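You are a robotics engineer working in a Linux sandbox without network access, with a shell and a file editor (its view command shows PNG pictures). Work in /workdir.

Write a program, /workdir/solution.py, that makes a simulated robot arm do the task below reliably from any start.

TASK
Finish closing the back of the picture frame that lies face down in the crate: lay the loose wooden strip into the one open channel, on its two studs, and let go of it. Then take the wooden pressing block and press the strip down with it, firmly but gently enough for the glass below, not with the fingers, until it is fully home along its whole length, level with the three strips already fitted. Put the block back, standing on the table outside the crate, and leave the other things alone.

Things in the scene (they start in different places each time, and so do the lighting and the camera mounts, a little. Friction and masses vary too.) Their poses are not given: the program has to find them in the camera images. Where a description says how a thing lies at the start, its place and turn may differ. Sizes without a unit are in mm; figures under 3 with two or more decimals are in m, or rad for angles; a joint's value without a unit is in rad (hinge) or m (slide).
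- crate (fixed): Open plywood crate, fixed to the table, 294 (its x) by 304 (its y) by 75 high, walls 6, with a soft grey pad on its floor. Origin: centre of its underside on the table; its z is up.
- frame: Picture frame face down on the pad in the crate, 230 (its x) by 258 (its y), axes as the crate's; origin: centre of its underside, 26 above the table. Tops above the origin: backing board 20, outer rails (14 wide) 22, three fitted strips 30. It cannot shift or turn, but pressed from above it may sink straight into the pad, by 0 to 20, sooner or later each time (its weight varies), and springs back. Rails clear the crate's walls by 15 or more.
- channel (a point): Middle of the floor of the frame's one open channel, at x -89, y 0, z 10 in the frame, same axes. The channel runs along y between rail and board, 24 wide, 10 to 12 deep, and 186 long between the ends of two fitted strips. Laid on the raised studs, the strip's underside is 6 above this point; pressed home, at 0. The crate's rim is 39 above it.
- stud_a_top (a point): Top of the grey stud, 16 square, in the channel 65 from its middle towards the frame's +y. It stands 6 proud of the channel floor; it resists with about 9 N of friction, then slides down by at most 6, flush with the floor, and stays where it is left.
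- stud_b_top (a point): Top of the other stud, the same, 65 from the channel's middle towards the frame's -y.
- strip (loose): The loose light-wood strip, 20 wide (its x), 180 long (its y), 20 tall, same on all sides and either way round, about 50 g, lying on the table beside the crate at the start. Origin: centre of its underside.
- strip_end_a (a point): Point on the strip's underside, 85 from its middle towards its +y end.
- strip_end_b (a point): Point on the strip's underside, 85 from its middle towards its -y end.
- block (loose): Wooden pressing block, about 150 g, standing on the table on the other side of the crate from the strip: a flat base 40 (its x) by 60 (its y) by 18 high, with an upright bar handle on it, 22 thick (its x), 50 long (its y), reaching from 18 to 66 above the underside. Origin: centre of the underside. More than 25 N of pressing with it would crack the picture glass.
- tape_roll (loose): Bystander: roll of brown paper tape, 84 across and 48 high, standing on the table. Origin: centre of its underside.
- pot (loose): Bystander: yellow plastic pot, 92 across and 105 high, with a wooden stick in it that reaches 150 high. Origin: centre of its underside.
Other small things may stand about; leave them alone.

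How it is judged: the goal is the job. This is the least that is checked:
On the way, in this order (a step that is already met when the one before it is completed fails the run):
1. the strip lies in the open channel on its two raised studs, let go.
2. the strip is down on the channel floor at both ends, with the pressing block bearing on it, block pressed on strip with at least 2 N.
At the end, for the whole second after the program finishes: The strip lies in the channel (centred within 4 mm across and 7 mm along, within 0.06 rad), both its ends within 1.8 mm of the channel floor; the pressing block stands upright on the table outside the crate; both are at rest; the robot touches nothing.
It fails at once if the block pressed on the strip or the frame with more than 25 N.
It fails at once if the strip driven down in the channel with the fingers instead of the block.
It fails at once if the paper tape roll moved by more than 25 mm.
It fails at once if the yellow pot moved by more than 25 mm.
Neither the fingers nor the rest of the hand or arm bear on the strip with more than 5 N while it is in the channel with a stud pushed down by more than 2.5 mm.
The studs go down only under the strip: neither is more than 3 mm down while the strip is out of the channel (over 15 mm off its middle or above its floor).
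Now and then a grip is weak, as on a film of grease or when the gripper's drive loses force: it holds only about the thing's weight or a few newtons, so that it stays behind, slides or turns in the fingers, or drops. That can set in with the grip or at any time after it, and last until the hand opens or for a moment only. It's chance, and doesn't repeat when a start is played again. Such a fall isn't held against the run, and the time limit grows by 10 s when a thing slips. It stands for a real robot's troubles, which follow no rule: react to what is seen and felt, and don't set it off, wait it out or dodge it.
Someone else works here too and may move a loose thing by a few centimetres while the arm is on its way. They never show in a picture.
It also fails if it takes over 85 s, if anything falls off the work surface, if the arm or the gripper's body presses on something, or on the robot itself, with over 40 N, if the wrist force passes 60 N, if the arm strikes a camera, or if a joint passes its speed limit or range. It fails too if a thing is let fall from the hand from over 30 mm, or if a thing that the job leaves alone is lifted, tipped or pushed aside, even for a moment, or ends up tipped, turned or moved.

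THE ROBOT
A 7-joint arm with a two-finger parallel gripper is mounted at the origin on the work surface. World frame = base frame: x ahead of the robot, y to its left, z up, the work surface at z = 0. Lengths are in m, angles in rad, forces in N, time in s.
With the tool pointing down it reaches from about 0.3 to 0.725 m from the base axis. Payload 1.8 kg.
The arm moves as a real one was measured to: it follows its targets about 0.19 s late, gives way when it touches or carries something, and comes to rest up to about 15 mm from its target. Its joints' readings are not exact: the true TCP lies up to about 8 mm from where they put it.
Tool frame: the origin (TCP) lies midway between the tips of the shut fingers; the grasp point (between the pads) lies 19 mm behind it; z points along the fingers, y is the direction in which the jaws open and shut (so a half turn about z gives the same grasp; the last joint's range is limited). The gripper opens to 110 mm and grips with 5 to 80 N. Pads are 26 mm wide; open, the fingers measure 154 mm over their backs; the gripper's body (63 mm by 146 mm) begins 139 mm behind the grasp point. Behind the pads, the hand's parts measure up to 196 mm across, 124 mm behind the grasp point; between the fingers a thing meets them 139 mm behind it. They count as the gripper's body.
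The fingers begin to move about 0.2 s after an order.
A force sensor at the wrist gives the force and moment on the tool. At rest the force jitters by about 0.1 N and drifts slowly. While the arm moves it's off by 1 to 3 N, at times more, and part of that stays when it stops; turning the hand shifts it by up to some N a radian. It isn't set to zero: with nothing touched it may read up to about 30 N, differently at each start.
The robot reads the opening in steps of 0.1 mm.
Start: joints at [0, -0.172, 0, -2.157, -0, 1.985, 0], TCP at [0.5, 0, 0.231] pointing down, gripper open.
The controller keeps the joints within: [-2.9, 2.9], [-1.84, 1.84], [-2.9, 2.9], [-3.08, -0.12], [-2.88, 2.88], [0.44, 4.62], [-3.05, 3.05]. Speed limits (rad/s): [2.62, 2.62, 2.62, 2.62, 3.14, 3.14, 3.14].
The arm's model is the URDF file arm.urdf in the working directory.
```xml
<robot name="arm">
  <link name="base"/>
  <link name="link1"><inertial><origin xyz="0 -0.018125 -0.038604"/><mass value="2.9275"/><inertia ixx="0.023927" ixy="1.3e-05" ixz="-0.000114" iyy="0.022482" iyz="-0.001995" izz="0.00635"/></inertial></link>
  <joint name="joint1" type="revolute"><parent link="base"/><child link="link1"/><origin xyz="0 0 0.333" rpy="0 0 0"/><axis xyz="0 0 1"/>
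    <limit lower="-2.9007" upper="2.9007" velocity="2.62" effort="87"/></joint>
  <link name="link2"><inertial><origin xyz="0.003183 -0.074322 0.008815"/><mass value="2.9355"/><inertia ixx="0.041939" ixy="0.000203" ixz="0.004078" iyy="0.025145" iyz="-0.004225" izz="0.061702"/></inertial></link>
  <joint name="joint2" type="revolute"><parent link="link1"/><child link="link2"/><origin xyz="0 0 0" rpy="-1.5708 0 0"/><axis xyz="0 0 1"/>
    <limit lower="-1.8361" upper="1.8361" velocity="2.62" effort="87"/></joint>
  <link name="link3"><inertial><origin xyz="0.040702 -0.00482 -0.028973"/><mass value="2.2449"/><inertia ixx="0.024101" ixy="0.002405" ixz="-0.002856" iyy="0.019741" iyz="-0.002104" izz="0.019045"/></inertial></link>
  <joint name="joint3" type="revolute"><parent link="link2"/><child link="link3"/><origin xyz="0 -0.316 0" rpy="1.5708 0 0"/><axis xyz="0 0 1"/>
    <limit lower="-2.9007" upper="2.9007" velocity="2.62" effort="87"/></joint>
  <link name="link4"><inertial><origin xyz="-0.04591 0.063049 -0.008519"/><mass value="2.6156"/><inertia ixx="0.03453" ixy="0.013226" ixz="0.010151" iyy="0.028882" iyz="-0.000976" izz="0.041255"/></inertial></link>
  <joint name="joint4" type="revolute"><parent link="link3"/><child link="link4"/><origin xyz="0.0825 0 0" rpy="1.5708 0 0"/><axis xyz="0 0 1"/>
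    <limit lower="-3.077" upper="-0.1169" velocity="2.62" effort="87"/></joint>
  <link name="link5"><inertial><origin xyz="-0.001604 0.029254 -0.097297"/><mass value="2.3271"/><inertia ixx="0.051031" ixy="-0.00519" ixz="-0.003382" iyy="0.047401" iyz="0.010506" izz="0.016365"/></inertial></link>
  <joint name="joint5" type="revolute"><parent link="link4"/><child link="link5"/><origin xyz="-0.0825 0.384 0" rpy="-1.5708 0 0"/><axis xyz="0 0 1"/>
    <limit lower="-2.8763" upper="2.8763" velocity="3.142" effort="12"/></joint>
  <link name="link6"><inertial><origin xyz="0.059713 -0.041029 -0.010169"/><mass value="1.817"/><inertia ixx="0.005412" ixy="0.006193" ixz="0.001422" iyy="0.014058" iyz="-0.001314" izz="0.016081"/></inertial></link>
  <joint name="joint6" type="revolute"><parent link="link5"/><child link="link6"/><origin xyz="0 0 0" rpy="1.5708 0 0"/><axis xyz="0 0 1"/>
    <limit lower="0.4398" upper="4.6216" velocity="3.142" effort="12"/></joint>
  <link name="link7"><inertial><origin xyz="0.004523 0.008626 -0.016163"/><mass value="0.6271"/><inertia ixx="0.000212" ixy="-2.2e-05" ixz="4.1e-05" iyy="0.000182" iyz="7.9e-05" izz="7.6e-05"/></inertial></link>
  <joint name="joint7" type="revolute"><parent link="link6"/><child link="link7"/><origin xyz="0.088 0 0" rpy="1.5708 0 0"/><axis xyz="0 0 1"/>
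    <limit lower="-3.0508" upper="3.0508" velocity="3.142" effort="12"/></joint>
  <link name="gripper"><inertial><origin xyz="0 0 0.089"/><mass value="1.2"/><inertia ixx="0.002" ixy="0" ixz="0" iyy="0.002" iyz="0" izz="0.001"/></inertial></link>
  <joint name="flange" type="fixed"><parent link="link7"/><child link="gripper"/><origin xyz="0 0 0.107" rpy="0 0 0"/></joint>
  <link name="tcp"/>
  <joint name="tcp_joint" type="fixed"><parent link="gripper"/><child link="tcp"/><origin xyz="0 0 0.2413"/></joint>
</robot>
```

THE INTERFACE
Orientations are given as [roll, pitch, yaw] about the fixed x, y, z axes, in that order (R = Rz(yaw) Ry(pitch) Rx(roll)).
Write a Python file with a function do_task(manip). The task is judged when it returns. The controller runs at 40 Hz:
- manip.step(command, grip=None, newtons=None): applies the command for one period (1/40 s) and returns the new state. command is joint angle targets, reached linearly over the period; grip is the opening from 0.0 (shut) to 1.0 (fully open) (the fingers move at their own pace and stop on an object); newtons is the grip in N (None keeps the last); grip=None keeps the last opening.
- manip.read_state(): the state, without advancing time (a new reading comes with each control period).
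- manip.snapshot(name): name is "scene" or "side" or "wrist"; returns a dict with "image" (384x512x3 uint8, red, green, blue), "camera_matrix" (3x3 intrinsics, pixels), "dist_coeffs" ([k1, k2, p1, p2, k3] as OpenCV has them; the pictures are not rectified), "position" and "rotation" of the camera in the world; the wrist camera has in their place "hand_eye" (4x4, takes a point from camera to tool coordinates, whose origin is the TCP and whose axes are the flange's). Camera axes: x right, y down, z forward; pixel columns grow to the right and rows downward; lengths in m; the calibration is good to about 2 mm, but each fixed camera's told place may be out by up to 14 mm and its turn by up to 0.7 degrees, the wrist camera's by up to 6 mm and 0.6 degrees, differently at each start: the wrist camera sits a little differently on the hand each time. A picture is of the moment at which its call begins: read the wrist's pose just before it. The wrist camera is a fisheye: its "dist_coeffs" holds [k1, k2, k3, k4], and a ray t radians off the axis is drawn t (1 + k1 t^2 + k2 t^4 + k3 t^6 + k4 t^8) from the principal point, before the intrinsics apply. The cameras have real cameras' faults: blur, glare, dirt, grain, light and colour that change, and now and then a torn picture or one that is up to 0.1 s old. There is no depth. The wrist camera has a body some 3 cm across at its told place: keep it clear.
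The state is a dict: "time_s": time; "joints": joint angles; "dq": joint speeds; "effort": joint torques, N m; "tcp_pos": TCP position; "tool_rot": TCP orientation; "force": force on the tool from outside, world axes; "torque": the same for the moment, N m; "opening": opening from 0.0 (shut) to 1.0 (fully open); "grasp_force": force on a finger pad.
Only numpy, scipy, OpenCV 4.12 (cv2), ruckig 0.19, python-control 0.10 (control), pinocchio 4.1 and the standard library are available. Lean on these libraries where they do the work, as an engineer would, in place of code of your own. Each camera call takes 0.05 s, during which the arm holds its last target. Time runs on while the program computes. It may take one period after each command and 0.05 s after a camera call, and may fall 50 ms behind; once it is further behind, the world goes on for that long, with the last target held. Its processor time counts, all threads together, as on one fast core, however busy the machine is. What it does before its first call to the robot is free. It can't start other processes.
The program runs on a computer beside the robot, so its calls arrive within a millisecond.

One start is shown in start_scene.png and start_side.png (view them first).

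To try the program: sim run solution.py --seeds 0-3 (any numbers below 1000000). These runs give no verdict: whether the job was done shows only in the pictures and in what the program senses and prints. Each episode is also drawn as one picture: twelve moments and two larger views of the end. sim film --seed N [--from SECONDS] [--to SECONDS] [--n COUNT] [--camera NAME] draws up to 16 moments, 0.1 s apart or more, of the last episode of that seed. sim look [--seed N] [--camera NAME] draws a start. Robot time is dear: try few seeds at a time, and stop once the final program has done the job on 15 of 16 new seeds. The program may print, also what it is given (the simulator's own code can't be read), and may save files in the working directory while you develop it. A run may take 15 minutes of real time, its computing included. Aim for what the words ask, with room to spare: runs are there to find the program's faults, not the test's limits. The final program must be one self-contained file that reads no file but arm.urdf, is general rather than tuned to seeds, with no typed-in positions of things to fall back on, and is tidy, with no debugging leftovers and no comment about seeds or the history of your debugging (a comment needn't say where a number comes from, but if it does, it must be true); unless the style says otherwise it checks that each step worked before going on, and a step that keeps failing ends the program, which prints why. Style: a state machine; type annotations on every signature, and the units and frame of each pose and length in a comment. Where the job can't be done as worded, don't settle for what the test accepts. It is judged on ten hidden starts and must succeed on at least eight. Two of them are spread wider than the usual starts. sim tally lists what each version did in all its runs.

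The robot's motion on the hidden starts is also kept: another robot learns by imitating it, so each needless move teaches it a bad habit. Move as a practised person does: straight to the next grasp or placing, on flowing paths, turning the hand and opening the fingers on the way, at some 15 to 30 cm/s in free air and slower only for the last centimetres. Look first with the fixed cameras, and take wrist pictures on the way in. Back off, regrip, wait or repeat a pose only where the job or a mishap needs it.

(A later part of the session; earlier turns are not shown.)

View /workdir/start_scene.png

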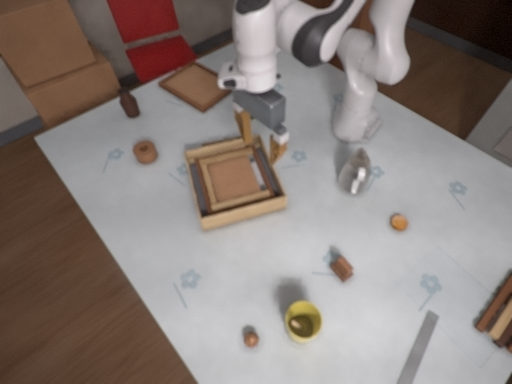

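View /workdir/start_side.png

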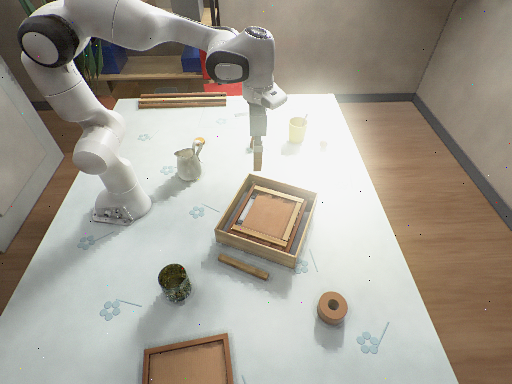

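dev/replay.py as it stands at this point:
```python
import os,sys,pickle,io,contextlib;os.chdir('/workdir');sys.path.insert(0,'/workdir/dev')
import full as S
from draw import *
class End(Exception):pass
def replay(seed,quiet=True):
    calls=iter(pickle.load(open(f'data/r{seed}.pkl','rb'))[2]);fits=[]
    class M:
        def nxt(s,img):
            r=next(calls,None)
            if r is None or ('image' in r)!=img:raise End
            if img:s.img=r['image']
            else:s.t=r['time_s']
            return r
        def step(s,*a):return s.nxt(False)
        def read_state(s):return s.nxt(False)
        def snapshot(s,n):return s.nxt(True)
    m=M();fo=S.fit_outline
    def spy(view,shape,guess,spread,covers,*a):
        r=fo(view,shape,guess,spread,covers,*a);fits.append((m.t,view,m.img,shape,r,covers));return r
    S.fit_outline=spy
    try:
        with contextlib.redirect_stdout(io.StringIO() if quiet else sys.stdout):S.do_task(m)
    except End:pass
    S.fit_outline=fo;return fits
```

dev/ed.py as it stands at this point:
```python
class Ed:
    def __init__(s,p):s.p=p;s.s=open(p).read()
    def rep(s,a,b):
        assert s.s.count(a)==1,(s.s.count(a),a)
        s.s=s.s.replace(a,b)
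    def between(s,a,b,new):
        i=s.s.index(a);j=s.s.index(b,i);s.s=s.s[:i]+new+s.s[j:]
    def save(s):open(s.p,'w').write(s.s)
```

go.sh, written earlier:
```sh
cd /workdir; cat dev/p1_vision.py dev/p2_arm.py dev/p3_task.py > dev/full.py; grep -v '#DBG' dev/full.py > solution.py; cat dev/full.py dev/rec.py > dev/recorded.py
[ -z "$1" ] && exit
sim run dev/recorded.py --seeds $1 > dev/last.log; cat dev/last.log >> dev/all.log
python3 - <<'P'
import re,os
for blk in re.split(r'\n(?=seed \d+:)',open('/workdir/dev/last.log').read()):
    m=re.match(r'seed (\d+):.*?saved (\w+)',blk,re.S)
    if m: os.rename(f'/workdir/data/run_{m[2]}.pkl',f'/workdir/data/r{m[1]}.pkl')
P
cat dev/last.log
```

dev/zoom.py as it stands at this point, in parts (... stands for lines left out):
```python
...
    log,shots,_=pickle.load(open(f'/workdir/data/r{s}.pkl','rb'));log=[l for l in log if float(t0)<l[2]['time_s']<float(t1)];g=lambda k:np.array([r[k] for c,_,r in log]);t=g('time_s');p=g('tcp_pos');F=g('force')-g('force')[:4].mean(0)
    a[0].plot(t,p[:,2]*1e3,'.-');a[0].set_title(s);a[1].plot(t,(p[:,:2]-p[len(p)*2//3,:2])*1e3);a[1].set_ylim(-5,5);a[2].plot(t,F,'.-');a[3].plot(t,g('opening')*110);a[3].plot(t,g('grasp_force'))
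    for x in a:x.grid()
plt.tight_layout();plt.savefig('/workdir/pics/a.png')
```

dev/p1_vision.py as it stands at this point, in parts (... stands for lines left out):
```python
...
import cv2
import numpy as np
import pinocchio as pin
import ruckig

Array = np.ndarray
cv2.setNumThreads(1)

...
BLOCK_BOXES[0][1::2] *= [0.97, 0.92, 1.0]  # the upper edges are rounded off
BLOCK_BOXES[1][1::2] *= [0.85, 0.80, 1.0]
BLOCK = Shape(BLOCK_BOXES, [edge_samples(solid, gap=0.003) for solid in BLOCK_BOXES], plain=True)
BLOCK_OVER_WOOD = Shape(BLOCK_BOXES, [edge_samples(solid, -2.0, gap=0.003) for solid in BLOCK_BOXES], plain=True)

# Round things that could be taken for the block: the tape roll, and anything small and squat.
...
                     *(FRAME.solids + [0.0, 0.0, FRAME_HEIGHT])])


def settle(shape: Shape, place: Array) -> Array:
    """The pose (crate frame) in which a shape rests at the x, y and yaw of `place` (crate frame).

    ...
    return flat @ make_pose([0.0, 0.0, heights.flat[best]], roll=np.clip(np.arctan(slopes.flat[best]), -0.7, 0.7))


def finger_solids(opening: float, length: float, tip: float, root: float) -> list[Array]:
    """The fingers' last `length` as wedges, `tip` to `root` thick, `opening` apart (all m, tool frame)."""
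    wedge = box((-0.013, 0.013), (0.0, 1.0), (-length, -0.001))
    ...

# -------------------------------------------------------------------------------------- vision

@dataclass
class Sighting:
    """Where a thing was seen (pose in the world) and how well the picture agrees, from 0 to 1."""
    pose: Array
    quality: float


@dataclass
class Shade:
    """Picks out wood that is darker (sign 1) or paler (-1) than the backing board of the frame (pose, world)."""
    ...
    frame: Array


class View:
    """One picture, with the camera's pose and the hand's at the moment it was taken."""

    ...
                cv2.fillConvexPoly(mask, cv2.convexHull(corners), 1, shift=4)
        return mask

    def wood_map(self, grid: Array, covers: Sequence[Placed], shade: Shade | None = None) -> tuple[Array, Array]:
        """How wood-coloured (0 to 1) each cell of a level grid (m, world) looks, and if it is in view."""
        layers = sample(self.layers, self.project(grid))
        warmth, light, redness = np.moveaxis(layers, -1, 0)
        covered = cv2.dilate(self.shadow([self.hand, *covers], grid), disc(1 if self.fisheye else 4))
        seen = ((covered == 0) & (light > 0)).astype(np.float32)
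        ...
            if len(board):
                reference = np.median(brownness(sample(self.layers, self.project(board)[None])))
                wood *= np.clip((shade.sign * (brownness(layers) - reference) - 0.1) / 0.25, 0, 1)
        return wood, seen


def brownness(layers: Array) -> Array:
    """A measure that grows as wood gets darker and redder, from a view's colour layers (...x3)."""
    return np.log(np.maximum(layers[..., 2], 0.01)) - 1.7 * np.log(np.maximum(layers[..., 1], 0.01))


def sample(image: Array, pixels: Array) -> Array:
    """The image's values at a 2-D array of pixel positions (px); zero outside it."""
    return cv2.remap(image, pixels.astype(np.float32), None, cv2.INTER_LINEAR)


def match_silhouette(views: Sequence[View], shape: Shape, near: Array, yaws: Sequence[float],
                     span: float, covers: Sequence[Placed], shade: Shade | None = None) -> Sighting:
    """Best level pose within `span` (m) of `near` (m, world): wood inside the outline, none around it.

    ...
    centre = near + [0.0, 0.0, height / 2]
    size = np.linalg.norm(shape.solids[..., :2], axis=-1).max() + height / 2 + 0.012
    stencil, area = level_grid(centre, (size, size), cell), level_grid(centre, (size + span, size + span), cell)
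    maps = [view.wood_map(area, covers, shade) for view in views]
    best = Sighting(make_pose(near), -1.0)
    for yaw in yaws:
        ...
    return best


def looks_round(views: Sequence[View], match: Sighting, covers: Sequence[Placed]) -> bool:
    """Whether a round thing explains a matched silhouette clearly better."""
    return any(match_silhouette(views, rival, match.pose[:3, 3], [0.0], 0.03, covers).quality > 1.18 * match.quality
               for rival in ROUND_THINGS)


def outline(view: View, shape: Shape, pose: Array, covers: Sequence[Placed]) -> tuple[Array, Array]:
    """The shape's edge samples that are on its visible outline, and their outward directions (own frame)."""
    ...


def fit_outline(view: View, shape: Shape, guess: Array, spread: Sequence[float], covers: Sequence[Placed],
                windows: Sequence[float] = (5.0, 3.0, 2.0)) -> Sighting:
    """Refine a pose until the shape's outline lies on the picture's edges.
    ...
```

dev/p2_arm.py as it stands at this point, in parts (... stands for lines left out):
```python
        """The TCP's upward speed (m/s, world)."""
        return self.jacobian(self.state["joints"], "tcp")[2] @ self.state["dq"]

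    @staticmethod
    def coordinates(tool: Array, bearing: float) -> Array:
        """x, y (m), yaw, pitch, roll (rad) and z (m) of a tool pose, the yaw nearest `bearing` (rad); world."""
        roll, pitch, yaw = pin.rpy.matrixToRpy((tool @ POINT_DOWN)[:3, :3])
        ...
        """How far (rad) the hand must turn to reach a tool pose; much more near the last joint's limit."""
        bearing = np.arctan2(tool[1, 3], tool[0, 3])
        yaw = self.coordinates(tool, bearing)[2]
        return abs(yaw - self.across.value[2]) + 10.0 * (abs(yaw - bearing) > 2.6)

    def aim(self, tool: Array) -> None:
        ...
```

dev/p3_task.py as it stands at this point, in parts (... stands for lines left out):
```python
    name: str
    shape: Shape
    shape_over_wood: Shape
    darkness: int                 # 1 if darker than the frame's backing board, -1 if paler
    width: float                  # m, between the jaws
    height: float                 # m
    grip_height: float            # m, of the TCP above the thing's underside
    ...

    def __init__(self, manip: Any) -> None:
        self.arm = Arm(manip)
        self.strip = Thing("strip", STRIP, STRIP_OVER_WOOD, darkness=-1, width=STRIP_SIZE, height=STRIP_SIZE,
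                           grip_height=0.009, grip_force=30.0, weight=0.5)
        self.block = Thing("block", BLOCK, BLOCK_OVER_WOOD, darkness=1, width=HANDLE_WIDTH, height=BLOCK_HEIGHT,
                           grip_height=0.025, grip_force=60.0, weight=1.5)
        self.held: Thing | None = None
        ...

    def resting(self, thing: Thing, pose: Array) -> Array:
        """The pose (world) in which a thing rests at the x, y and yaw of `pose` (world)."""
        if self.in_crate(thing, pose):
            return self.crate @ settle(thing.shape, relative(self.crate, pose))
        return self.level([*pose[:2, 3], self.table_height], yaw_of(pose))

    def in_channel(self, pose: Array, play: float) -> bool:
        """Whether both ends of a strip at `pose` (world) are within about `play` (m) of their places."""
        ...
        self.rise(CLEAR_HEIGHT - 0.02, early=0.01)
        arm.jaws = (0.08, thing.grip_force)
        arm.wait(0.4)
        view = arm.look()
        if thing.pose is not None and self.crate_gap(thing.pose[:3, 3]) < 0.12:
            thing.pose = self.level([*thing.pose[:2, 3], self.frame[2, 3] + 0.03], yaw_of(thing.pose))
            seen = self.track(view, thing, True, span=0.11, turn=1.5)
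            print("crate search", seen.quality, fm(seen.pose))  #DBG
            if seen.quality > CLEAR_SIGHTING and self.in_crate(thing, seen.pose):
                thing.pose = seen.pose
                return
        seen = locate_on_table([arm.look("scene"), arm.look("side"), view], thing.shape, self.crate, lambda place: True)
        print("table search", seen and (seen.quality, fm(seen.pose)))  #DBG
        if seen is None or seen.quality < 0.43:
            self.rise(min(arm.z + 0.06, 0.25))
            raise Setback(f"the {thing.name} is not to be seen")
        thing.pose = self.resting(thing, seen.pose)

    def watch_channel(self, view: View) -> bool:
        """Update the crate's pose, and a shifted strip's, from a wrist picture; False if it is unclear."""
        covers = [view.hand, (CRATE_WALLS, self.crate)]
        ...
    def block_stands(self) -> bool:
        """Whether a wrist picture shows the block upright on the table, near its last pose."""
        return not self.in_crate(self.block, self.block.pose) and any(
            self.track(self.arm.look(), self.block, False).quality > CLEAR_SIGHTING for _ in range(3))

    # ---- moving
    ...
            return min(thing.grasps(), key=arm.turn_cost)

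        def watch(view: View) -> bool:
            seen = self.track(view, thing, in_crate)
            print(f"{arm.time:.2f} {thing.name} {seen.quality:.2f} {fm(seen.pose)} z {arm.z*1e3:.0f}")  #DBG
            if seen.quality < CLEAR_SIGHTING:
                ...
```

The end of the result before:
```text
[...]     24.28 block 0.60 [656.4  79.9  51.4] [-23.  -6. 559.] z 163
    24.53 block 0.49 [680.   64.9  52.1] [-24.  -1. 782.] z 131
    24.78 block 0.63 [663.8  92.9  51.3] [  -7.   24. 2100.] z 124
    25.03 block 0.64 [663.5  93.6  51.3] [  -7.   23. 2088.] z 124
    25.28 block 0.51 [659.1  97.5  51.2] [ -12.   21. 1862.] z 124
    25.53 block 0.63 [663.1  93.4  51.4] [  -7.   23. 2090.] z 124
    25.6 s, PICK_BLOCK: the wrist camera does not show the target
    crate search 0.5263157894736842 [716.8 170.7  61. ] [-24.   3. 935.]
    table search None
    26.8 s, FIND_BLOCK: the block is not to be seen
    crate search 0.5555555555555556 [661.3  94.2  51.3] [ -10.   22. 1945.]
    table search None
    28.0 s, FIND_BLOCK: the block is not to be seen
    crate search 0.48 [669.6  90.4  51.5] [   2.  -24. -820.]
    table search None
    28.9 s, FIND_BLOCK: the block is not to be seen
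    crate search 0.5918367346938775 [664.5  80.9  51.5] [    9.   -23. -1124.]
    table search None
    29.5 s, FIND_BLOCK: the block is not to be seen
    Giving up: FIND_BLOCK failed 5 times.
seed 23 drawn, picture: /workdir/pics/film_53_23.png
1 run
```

```bash
cd /workdir/dev; cat > t10.py <<'E'
from replay import *
import copy
tr=S.Job.track;cases=[]
def track(s,view,thing,in_crate,*a,**k):
    if in_crate:cases.append((seed,s.arm.time,view,s.arm.manip.img,s.crate.copy(),thing.name,thing.pose.copy(),k))
    return tr(s,view,thing,in_crate,*a,**k)
S.Job.track=track
for seed in map(int,sys.argv[2:]):replay(seed)
pickle.dump(cases,open(f'data/{sys.argv[1]}.pkl','wb'))
ims=[]
for i,(seed,t,v,im,cr,n,p,k) in enumerate(cases):
    if k or i%4==0:
        o=overlay(S,v,im,[],(170,110,370,285),2);cv2.putText(o,f'{i}: {seed} {t:.1f}',(5,20),0,.6,(0,0,255),2);ims.append(o)
cv2.imwrite('pics/a.png',tile(ims[:20],5))
E
python3 t10.py cases1 20 21 23
```

View /workdir/pics/a.png

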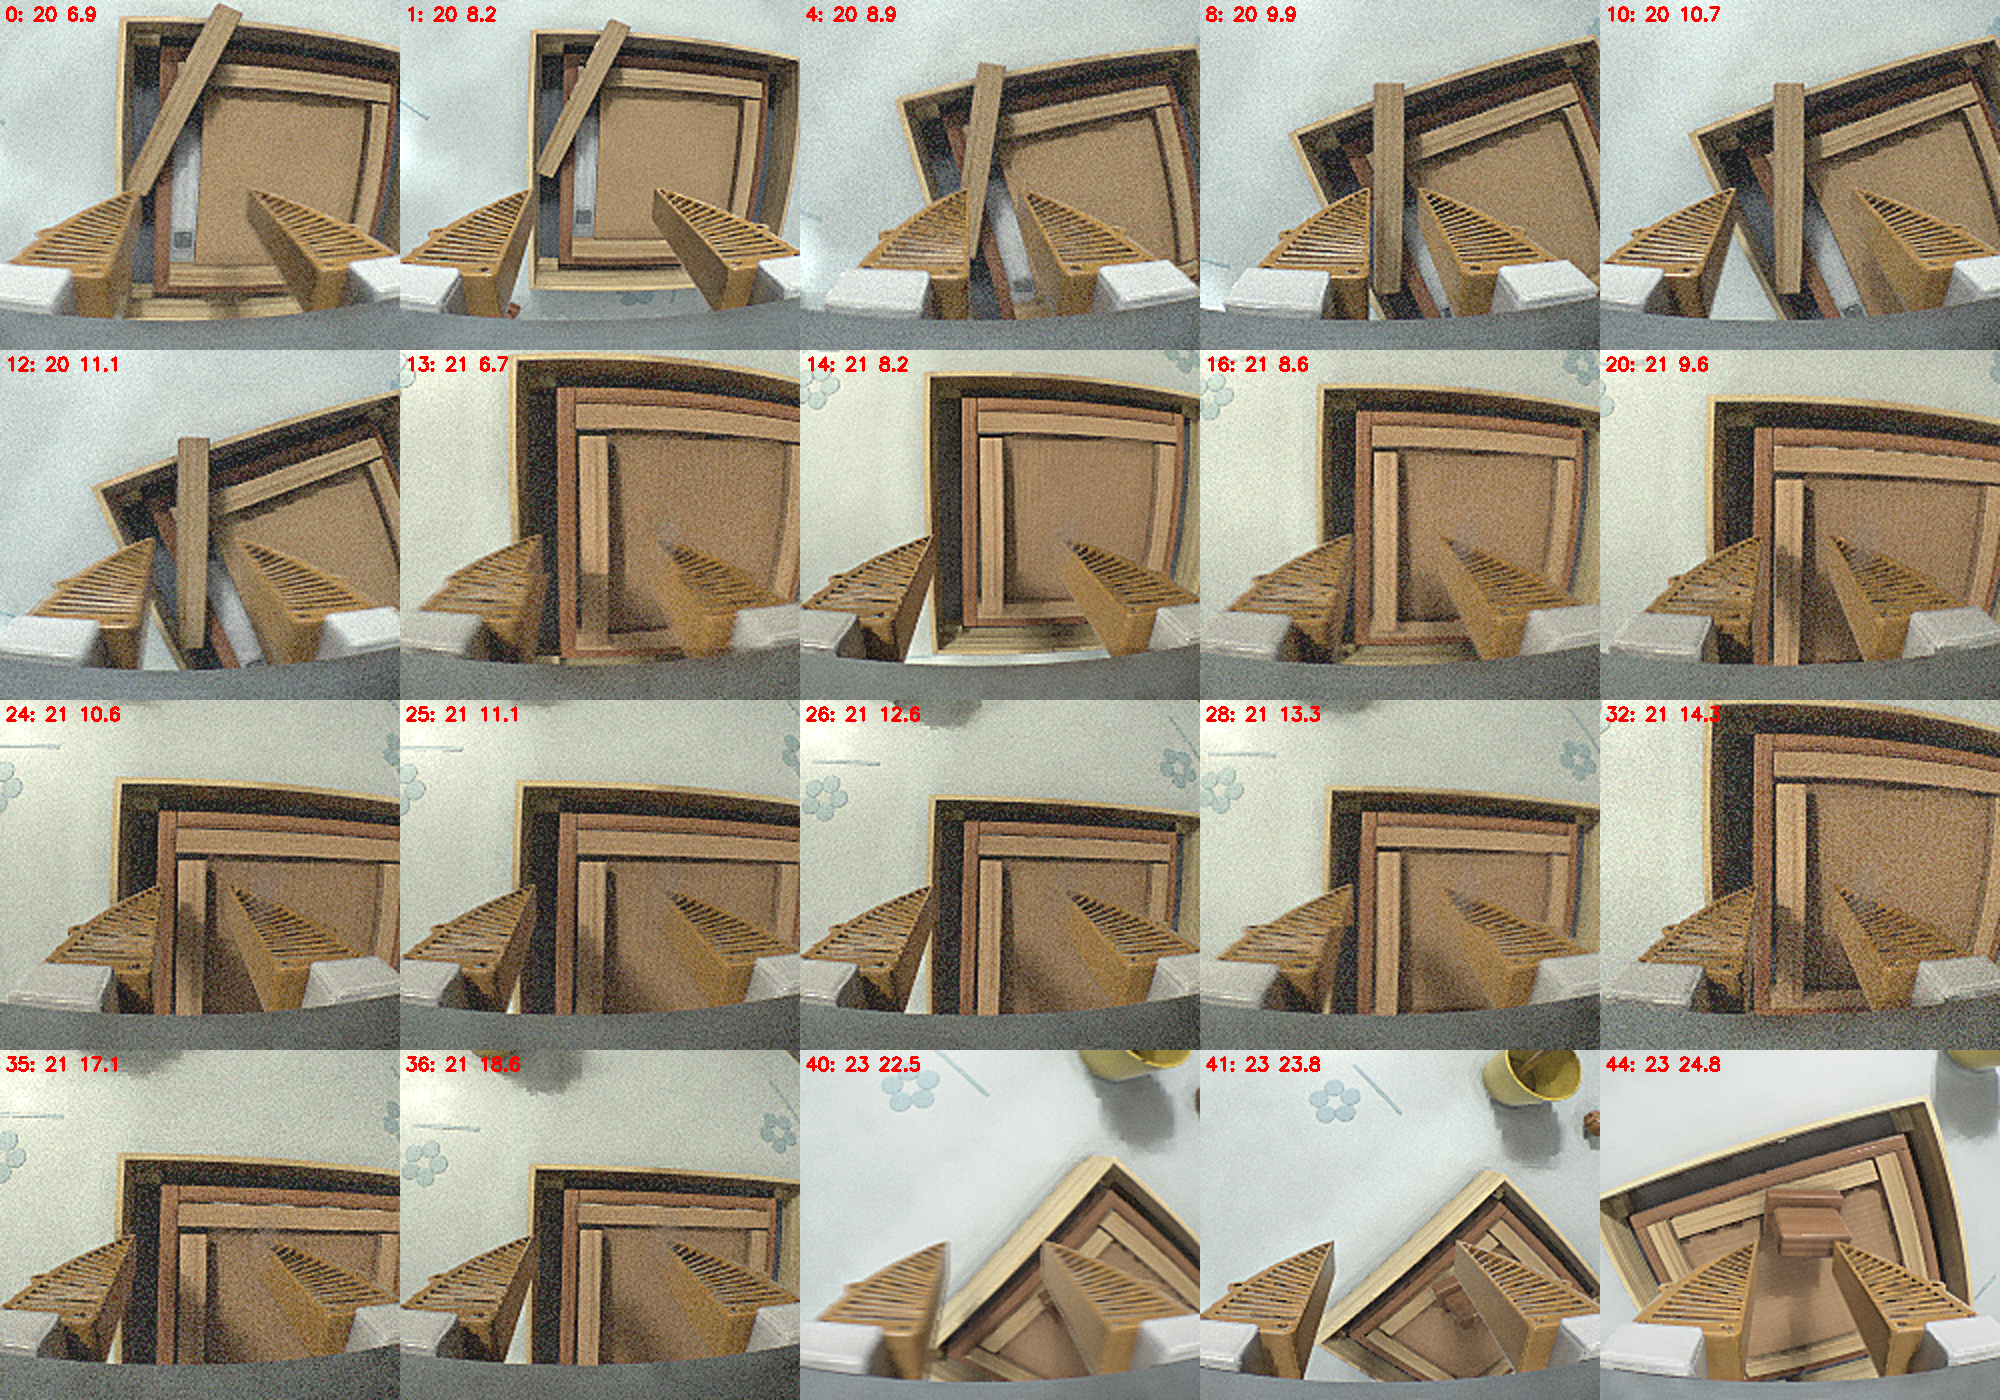

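```bash
cd /workdir/dev; python3 - <<'E'
from ed import Ed
e=Ed('p1_vision.py')
e.rep("import ruckig\n","import ruckig\nfrom scipy.optimize import linprog\n")
e.between("def settle(","def finger_solids",'''def settle(shape: Shape, place: Array, supports: Array, may_roll: bool) -> Array:
    """The pose (crate frame) in which a shape rests at the x, y and yaw of `place` (crate frame).

    Its underside is the lowest plane that clears the boxes `supports` (m, crate frame). It may
    slope along its own y, as when one end lies on the rim, and along its x if `may_roll`.
    """
    flat = make_pose([*place[:2, 3], 0.0], yaw_of(place))
    half = (shape.solids.max(axis=(0, 1))[:2] - 0.003) * np.linalg.norm(place[:2, :2], axis=0)
    footprint = level_grid(np.zeros(3), tuple(half), 0.003)[::2].reshape(-1, 3)
    points = transform(flat, footprint)[:, None, :2]
    over = np.all((points >= supports[:, 0, :2]) & (points <= supports[:, 7, :2]), axis=-1)
    ground = (over * supports[:, 7, 2]).max(axis=1)
    # Unknowns: the middle's height, and the rising and falling parts of the two slopes.
    plane = linprog([1.0] + [0.002] * 4, -np.c_[np.ones(len(ground)), footprint[:, :2], -footprint[:, :2]], -ground,
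                    bounds=[(0.0, None)] + [(0.0, 0.4 * may_roll), (0.0, 0.7)] * 2).x
    across, along = np.arctan(plane[1:3] - plane[3:])
    return flat @ make_pose([0.0, 0.0, plane[0]], pitch=-across, roll=along)


''')
e.between("@dataclass\nclass Shade","class View:","")
e.rep(", shade: Shade | None = None) -> tuple",") -> tuple")
e.rep(", shade: Shade | None = None) -> Sighting",") -> Sighting")
e.rep("(area, covers, shade)","(area, covers)")
e.between("        if shade:","        return wood, seen","")
e.rep('''        layers = sample(self.layers, self.project(grid))
        warmth, light, redness = np.moveaxis(layers, -1, 0)''','''        warmth, light, redness = np.moveaxis(sample(self.layers, self.project(grid)), -1, 0)''')
e.between("def brownness","def sample(","")
e.rep("edge_samples(solid, -2.0, gap=0.003)","edge_samples(solid, -3.0, gap=0.003)")
e.rep("def looks_round",'''def edge_field(layers: Sequence[Array], full: float) -> Array:
    """Edges of some grid maps as vectors at twice the edge's angle; length 1 for a step of `full` per cell."""
    slopes = [cv2.Sobel(layer, -1, 1, 0, scale=1 / 8) + 1j * cv2.Sobel(layer, -1, 0, 1, scale=1 / 8) for layer in layers]
    field = sum(slope ** 2 for slope in slopes)
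    field /= np.abs(field) + full ** 2
    return np.dstack([field.real, field.imag]).astype(np.float32)


def match_edges(view: View, shape: Shape, near: Array, span: float, scenery: Sequence[Placed]) -> list[Sighting]:
    """The best few level poses within `span` (m) of `near` (m, world), judged by edges alone.

    This finds wood lying on wood. Edges that the `scenery` accounts for count for little.
    """
    cell = 0.002  # m
    height, radius = shape.solids[..., 2].max(), np.linalg.norm(shape.solids[..., :2], axis=-1).max()
    centre, size = near + [0.0, 0.0, height / 2], radius + height / 2
    stencil, area = level_grid(centre, (size, size), cell), level_grid(centre, (size + span, size + span), cell)
    _, light, redness = cv2.split(cv2.GaussianBlur(sample(view.layers, view.project(area)), (0, 0), 0.6))
    field = edge_field([np.log(light + 0.1), 2.0 * redness / (light + 0.1)], 0.03)
    field[cv2.dilate(view.shadow([view.hand], area), disc(1)) > 0] = 0.0
    for thing, pose in scenery:
        for solid in thing.solids:
            known = edge_field([view.shadow([(Shape([solid]), pose)], area).astype(np.float32)], 0.1)
            field[np.sum(field * cv2.blur(known, (3, 3)), axis=-1) > 0.2] *= 0.3
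    matches = []
    for yaw in np.arange(0.0, np.pi, 0.004 / radius):
        template = edge_field([view.shadow([(shape, make_pose(near, yaw))], stencil).astype(np.float32)], 0.1)
        _, score, _, (column, row) = cv2.minMaxLoc(cv2.matchTemplate(field, template, cv2.TM_CCORR))
        matches.append(Sighting(make_pose(near + area[row, column] - stencil[0, 0], yaw), score / np.sum(template ** 2)))
    return sorted(matches, key=lambda match: -match.quality)[:3]


def looks_round''')
e.save()

e=Ed('p2_arm.py')
e.rep('''        return abs(yaw - self.across.value[2]) + 10.0 * (abs(yaw - bearing) > 2.6)''','''        under_way = abs(yaw - self.across.value[2] - self.across.to_go[2]) < 0.5  # no change of mind for a trifle
        return abs(yaw - self.across.value[2]) + 10.0 * (abs(yaw - bearing) > (2.88 if under_way else 2.5))''')
e.save()

e=Ed('p3_task.py')
e.rep("    darkness: int                 # 1 if darker than the frame's backing board, -1 if paler\n","")
e.rep("darkness=-1, ","");e.rep("darkness=1, ","")
e.rep('''        if self.in_crate(thing, pose):
            return self.crate @ settle(thing.shape, relative(self.crate, pose))
        return self.level([*pose[:2, 3], self.table_height], yaw_of(pose))
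''','''        if not self.in_crate(thing, pose):
            return self.level([*pose[:2, 3], self.table_height], yaw_of(pose))
        supports = list(SUPPORTS)
        if thing is self.block:
            supports.append(transform(CHANNEL, STRIP_BOX) + [0.0, 0.0, FRAME_HEIGHT + STUD_TRAVEL * (not self.pressed)])
        return self.crate @ settle(thing.shape, relative(self.crate, pose), np.array(supports), thing is self.block)
''')
e.between("    def track(","    def watch_channel",'''    def track_on_table(self, view: View, thing: Thing) -> Sighting:
        """Find a thing on the table in a wrist picture, even some centimetres from its last pose."""
        is_strip = thing is self.strip
        yaws = yaw_of(thing.pose) + np.arange(-5, 6) * (0.09 if is_strip else 0.28)
        covers = [(CRATE, self.crate)]
        rough = match_silhouette([view], thing.shape, np.r_[thing.pose[:2, 3], self.table_height], yaws, 0.07, covers)
        if rough.quality < 0.25 or (not is_strip and looks_round([view], rough, covers)):
            return Sighting(rough.pose, 0.0)
        return fit_outline(view, thing.shape, self.level(rough.pose[:3, 3], yaw_of(rough.pose)),
                           ROUGH if is_strip else ROUGH_AT_KNOWN_HEIGHT, [view.hand, *covers])

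    def track_in_crate(self, view: View, thing: Thing, guess: Array) -> Sighting:
        """Refine the pose `guess` (world) of a thing lying in the crate; what it rests on gives its height."""
        seen = Sighting(guess, 0.0)
        middle = np.array([0.0, 0.0, thing.height / 2])
        for _ in range(3):
            pose = self.resting(thing, seen.pose)
            was, now = transform(seen.pose, middle), transform(pose, middle)
            pose[:3, 3] += was - now + (was - view.eye) * (now[2] - was[2]) / (was[2] - view.eye[2])  # same sight line
            seen = fit_outline(view, thing.shape_over_wood, pose, ROUGH_AT_KNOWN_HEIGHT,
                               [view.hand, (CRATE_WALLS, self.crate)], (5.0, 2.0))
        return seen

    def search_crate(self, view: View, thing: Thing) -> Sighting:
        """Search a wrist picture for a thing that fell into or onto the crate, around its last pose."""
        near = np.r_[thing.pose[:2, 3], self.frame[2, 3] + 0.028]
        matches = match_edges(view, thing.shape, near, 0.08, [(CRATE_WALLS, self.crate), (FRAME, self.frame)])
        guesses = [match.pose for match in matches if match.quality > max(0.18, 0.8 * matches[0].quality)]
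        print("      edges", [(round(m.quality, 2), fm(m.pose)) for m in matches])  #DBG
        if thing is self.strip:
            guesses = [pose @ make_pose([0.0, along, 0.0]) for pose in guesses for along in (0.0, -0.015, 0.015)]
            if wood_in_channel(view, self.crate) > 0.2:
                guesses.insert(0, self.channel @ make_pose([0.0, 0.0, STUD_TRAVEL]))
        else:
            guesses.append(self.resting(thing, thing.pose))
        return max((self.track_in_crate(view, thing, pose) for pose in guesses),
                   key=lambda sighting: sighting.quality, default=Sighting(thing.pose, 0.0))

    def find(self, thing: Thing) -> None:
        """Search for a thing from above its last place, from higher up each time it is not found."""
        arm = self.arm
        by_crate = thing.pose is not None and self.crate_gap(thing.pose[:3, 3]) < 0.07
        self.rise(CLEAR_HEIGHT + (0.03 if by_crate else -0.02), early=0.02)
        arm.jaws = (0.08, thing.grip_force)
        if thing.pose is not None and np.linalg.norm((thing.pose - arm.tool)[:2, 3]) + 0.3 * arm.speed > 0.03:
            arm.aim(self.level(thing.pose[:3, 3], arm.across.value[2]) @ POINT_DOWN)
        arm.wait(0.25)
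        arm.wait(arm.across.time_left + 0.15)
        view = arm.look()
        if thing.pose is not None and self.crate_gap(thing.pose[:3, 3]) < 0.12:
            seen = self.search_crate(view, thing)
            print("crate search", seen.quality, fm(seen.pose))  #DBG
            if seen.quality > CLEAR_SIGHTING and self.in_crate(thing, seen.pose):
                thing.pose = seen.pose
                return
        seen = locate_on_table([arm.look("scene"), arm.look("side"), view], thing.shape, self.crate, lambda place: True)
        print("table search", seen and (seen.quality, fm(seen.pose)))  #DBG
        if seen is None or seen.quality < 0.43:
            self.rise(min(arm.z + 0.05, 0.22))
            raise Setback(f"the {thing.name} is not to be seen")
        thing.pose = self.resting(thing, seen.pose)

''')
e.rep('''        view = arm.look()
        if thing.pose is not None and self.crate_gap(thing.pose[:3, 3]) < 0.12:
            seen = self.search_crate(view, thing)
            print("crate search", seen.quality, fm(seen.pose))  #DBG
            if seen.quality > CLEAR_SIGHTING and self.in_crate(thing, seen.pose):
                thing.pose = seen.pose
                return
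''','''        view = arm.look()
        if thing.pose is not None:
            seen = self.track_on_table(view, thing)
            if seen.quality > 0.9 and not self.in_crate(thing, seen.pose):
                thing.pose = seen.pose
                return
            if self.crate_gap(thing.pose[:3, 3]) < 0.12:
                seen = self.search_crate(view, thing)
                print("crate search", seen.quality, fm(seen.pose))  #DBG
                if seen.quality > CLEAR_SIGHTING and self.in_crate(thing, seen.pose):
                    thing.pose = seen.pose
                    return
''')
e.rep("self.track(self.arm.look(), self.block, False)","self.track_on_table(self.arm.look(), self.block)")
e.rep("seen = self.track(view, thing, in_crate)","seen = self.track_in_crate(view, thing, thing.pose) if in_crate else self.track_on_table(view, thing)")
e.rep(" + 0.3 * arm.speed > 0.03"," + arm.stopping_distance > 0.03")
e.save()
e=Ed('p2_arm.py')
e.rep("    @staticmethod\n    def coordinates",'''    @property
    def stopping_distance(self) -> float:
        """Roughly how far (m) the TCP would still travel sideways if it braked now."""
        return 0.3 * float(np.linalg.norm(self.across.velocity[:2]))

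    @staticmethod
    def coordinates''')
e.save()
E
bash go.sh; cat > t11.py <<'E'
from replay import *
import time
cases=pickle.load(open(f'data/{sys.argv[1]}.pkl','rb'));ims=[]
class M:
    def read_state(s):return pickle.load(open('data/s0.pkl','rb'))['state']
J=S.Job(M());J.pressed=True
for i,(seed,t,v,im,cr,n,p,k) in enumerate(cases):
    if not(k or i%4==0):continue
    J.crate=cr;J.table_height=cr[2,3];th=getattr(J,n);th.pose=p
    if sys.argv[1]=='cases1':th.pose=S.make_pose(np.r_[{20:(.534,-.014),21:(.529,.073),23:(.66,.088)}[seed],.1]+np.random.uniform(-.03,.03,3),0)
    t0=time.time();r=J.search_crate(v,th);t1=time.time();J.track_in_crate(v,th,r.pose);print(i,seed,round(r.quality,2),S.fm(r.pose),round(t1-t0,2),round(time.time()-t1,3))
    ims.append(overlay(S,v,im,[(th.shape,r.pose)],(170,110,370,285),2))
cv2.imwrite('pics/a.png',tile(ims,5))
E
python3 t11.py cases1
```

View /workdir/pics/a.png

```text
      edges [(np.float32(0.58), '[533.5 -13.4  61.2] [   0.   -0. 2783.]'), (np.float32(0.54), '[535.5 -13.4  61.2] [   0.   -0. 2827.]'), (np.float32(0.51), '[503.5 -43.4  61.2] [ 0. -0. 44.]')]
0 20 0.98 [534.8 -14.8  63.5] [-196.   18. 2802.] 0.31 0.012
      edges [(np.float32(0.61), '[534.2 -17.4  61.2] [   0.   -0. 2783.]'), (np.float32(0.56), '[504.2 -41.4  61.2] [ 0. -0. 44.]'), (np.float32(0.54), '[536.2 -15.4  61.2] [   0.   -0. 2827.]')]
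1 20 0.99 [535.  -17.   63.5] [-196.   18. 2798.] 0.3 0.011
      edges [(np.float32(0.52), '[533.3 -15.5  61.2] [   0.   -0. 2783.]'), (np.float32(0.46), '[543.3 -67.5  61.2] [ 0. -0. 44.]'), (np.float32(0.46), '[535.3 -15.5  61.2] [   0.   -0. 2827.]')]
4 20 0.96 [534.2 -14.3  63.7] [-201.   18. 2802.] 0.31 0.011
      edges [(np.float32(0.46), '[534.9 -13.7  61.2] [   0.   -0. 2827.]'), (np.float32(0.43), '[532.9  -9.7  61.2] [   0.   -0. 2783.]'), (np.float32(0.42), '[630.9  46.3  61.2] [   0.   -0. 1634.]')]
8 20 0.96 [533.7 -12.6  63.7] [-201.   18. 2800.] 0.31 0.015
      edges [(np.float32(0.6), '[533.5 -11.3  61.2] [   0.   -0. 2783.]'), (np.float32(0.57), '[535.5  -9.3  61.2] [   0.   -0. 2827.]'), (np.float32(0.47), '[505.5 -31.3  61.2] [ 0. -0. 44.]')]
10 20 0.94 [533.9 -12.6  63.7] [-201.   18. 2802.] 0.29 0.012
      edges [(np.float32(0.58), '[531.7 -17.3  61.2] [   0.   -0. 2783.]'), (np.float32(0.55), '[533.7 -15.3  61.2] [   0.   -0. 2827.]'), (np.float32(0.46), '[529.7 -31.3  61.2] [   0.   -0. 2871.]')]
12 20 0.93 [533.5 -13.2  63.6] [-206.   18. 2806.] 0.28 0.013
      edges [(np.float32(0.46), '[518.5 129.2  60.8] [   0.   -0. 2341.]'), (np.float32(0.43), '[524.5  73.2  60.8] [   0.   -0. 2385.]'), (np.float32(0.41), '[520.5 129.2  60.8] [   0.   -0. 2297.]')]
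13 21 0.92 [528.2  74.3  46.5] [   5.  -26. -712.] 0.34 0.014
      edges [(np.float32(0.63), '[528.8  68.3  60.8] [   0.   -0. 2385.]'), (np.float32(0.59), '[530.8  68.3  60.8] [   0.   -0. 2341.]'), (np.float32(0.56), '[528.8  68.3  60.8] [   0.   -0. 2429.]')]
14 21 0.95 [529.8  72.3  46.5] [   5.  -26. -713.] 0.35 0.013
      edges [(np.float32(0.61), '[528.2  69.9  60.8] [   0.   -0. 2385.]'), (np.float32(0.58), '[528.2  69.9  60.8] [   0.   -0. 2429.]'), (np.float32(0.51), '[528.2  67.9  60.8] [   0.   -0. 2341.]')]
16 21 0.92 [529.5  73.2  46.5] [   5.  -26. -718.] 0.33 0.012
      edges [(np.float32(0.38), '[527.   72.7  60.8] [   0.   -0. 2385.]'), (np.float32(0.35), '[529.   70.7  60.8] [   0.   -0. 2429.]'), (np.float32(0.34), '[533.   66.7  60.8] [   0.   -0. 2474.]')]
20 21 1.0 [527.8  74.3  46.5] [   5.  -26. -712.] 0.32 0.012
      edges [(np.float32(0.32), '[563.1 117.3  60.8] [   0.   -0. 2385.]'), (np.float32(0.31), '[623.1 129.3  60.8] [  0.  -0. 839.]'), (np.float32(0.31), '[545.1  99.3  60.8] [   0.   -0. 2429.]')]
24 21 1.0 [527.9  75.3  46.5] [   5.  -26. -716.] 0.32 0.011
      edges [(np.float32(0.42), '[536.3 145.3  60.8] [   0.   -0. 2429.]'), (np.float32(0.41), '[532.3 141.3  60.8] [   0.   -0. 2385.]'), (np.float32(0.33), '[538.3  25.3  60.8] [  0.  -0. 839.]')]
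25 21 1.0 [527.8  75.   46.4] [   5.  -26. -714.] 0.27 0.01
      edges [(np.float32(0.5), '[542.1  84.3  60.8] [   0.   -0. 2385.]'), (np.float32(0.49), '[528.1  70.3  60.8] [   0.   -0. 2429.]'), (np.float32(0.47), '[544.1  82.3  60.8] [   0.   -0. 2341.]')]
26 21 1.0 [529.5  73.4  46.5] [   5.  -26. -717.] 0.33 0.012
      edges [(np.float32(0.51), '[529.5  70.7  60.2] [   0.   -0. 2385.]'), (np.float32(0.48), '[537.5  74.7  60.2] [   0.   -0. 2341.]'), (np.float32(0.47), '[533.5  64.7  60.2] [   0.   -0. 2474.]')]
28 21 1.0 [529.3  72.9  45.9] [   7.  -27. -716.] 0.34 0.012
      edges [(np.float32(0.48), '[535.6 145.9  60.2] [   0.   -0. 2385.]'), (np.float32(0.45), '[535.6 145.9  60.2] [   0.   -0. 2429.]'), (np.float32(0.43), '[535.6 145.9  60.2] [   0.   -0. 2341.]')]
32 21 0.95 [528.2  74.8  45.8] [   6.  -27. -712.] 0.35 0.014
      edges [(np.float32(0.4), '[536.6 146.   60.2] [   0.   -0. 2385.]'), (np.float32(0.4), '[536.6 146.   60.2] [   0.   -0. 2429.]'), (np.float32(0.3), '[550.6  40.   60.2] [  0.  -0. 839.]')]
35 21 1.0 [527.5  74.3  45.8] [   7.  -28. -712.] 0.31 0.014
      edges [(np.float32(0.47), '[523.9 128.4  60.2] [   0.   -0. 2385.]'), (np.float32(0.45), '[525.9 128.4  60.2] [   0.   -0. 2341.]'), (np.float32(0.4), '[523.9 128.4  60.2] [   0.   -0. 2429.]')]
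36 21 1.0 [528.5  72.3  45.8] [   7.  -27. -717.] 0.34 0.015
      edges [(np.float32(0.45), '[725.9 161.2  60.8] [  0.  -0. 888.]'), (np.float32(0.42), '[727.9 161.2  60.8] [  0.  -0. 777.]'), (np.float32(0.41), '[727.9 161.2  60.8] [  0.  -0. 998.]')]
40 23 0.69 [712.5 171.4  60.9] [-24.   1. 856.] 0.12 0.012
      edges [(np.float32(0.39), '[624.   37.1  60.8] [   0.   -0. 2330.]'), (np.float32(0.39), '[624.   37.1  60.8] [   0.   -0. 2441.]'), (np.float32(0.37), '[624.   37.1  60.8] [   0.   -0. 2552.]')]
41 23 0.6 [652.   95.   58.5] [ 113.  193. -120.] 0.13 0.012
      edges [(np.float32(0.42), '[654.6 106.2  60.8] [   0.   -0. 2330.]'), (np.float32(0.4), '[654.6 104.2  60.8] [   0.   -0. 2441.]'), (np.float32(0.39), '[666.6  92.2  60.8] [   0.   -0. 2219.]')]
44 23 0.62 [661.1  93.7  57.3] [  80. -181. 2085.] 0.13 0.014
      edges [(np.float32(0.43), '[663.5  91.3  60.8] [   0.   -0. 2108.]'), (np.float32(0.42), '[663.5  93.3  60.8] [   0.   -0. 1997.]'), (np.float32(0.41), '[705.5 171.3  60.8] [  0.  -0. 998.]')]
48 23 0.59 [660.8  94.6  57.4] [  80. -214. 2069.] 0.13 0.014
      edges [(np.float32(0.47), '[665.3  89.6  60.8] [   0.   -0. 2108.]'), (np.float32(0.47), '[705.3 171.6  60.8] [  0.  -0. 888.]'), (np.float32(0.46), '[705.3 171.6  60.8] [  0.  -0. 998.]')]
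49 23 0.7 [711.2 169.5  60.9] [-24.   0. 810.] 0.12 0.011
      edges [(np.float32(0.49), '[659.5 103.6  60.8] [   0.   -0. 2330.]'), (np.float32(0.45), '[665.5  89.6  60.8] [   0.   -0. 1997.]'), (np.float32(0.45), '[657.5 103.6  60.8] [   0.   -0. 2219.]')]
50 23 0.74 [645.5 112.7  60.2] [  73. -260. 2187.] 0.12 0.011
      edges [(np.float32(0.54), '[669.7  89.9  60.8] [   0.   -0. 2219.]'), (np.float32(0.5), '[671.7  89.9  60.8] [   0.   -0. 2108.]'), (np.float32(0.47), '[667.7  91.9  60.8] [   0.   -0. 2330.]')]
51 23 0.63 [675.5  88.   51.6] [  -6.   24. 2163.] 0.12 0.013
```

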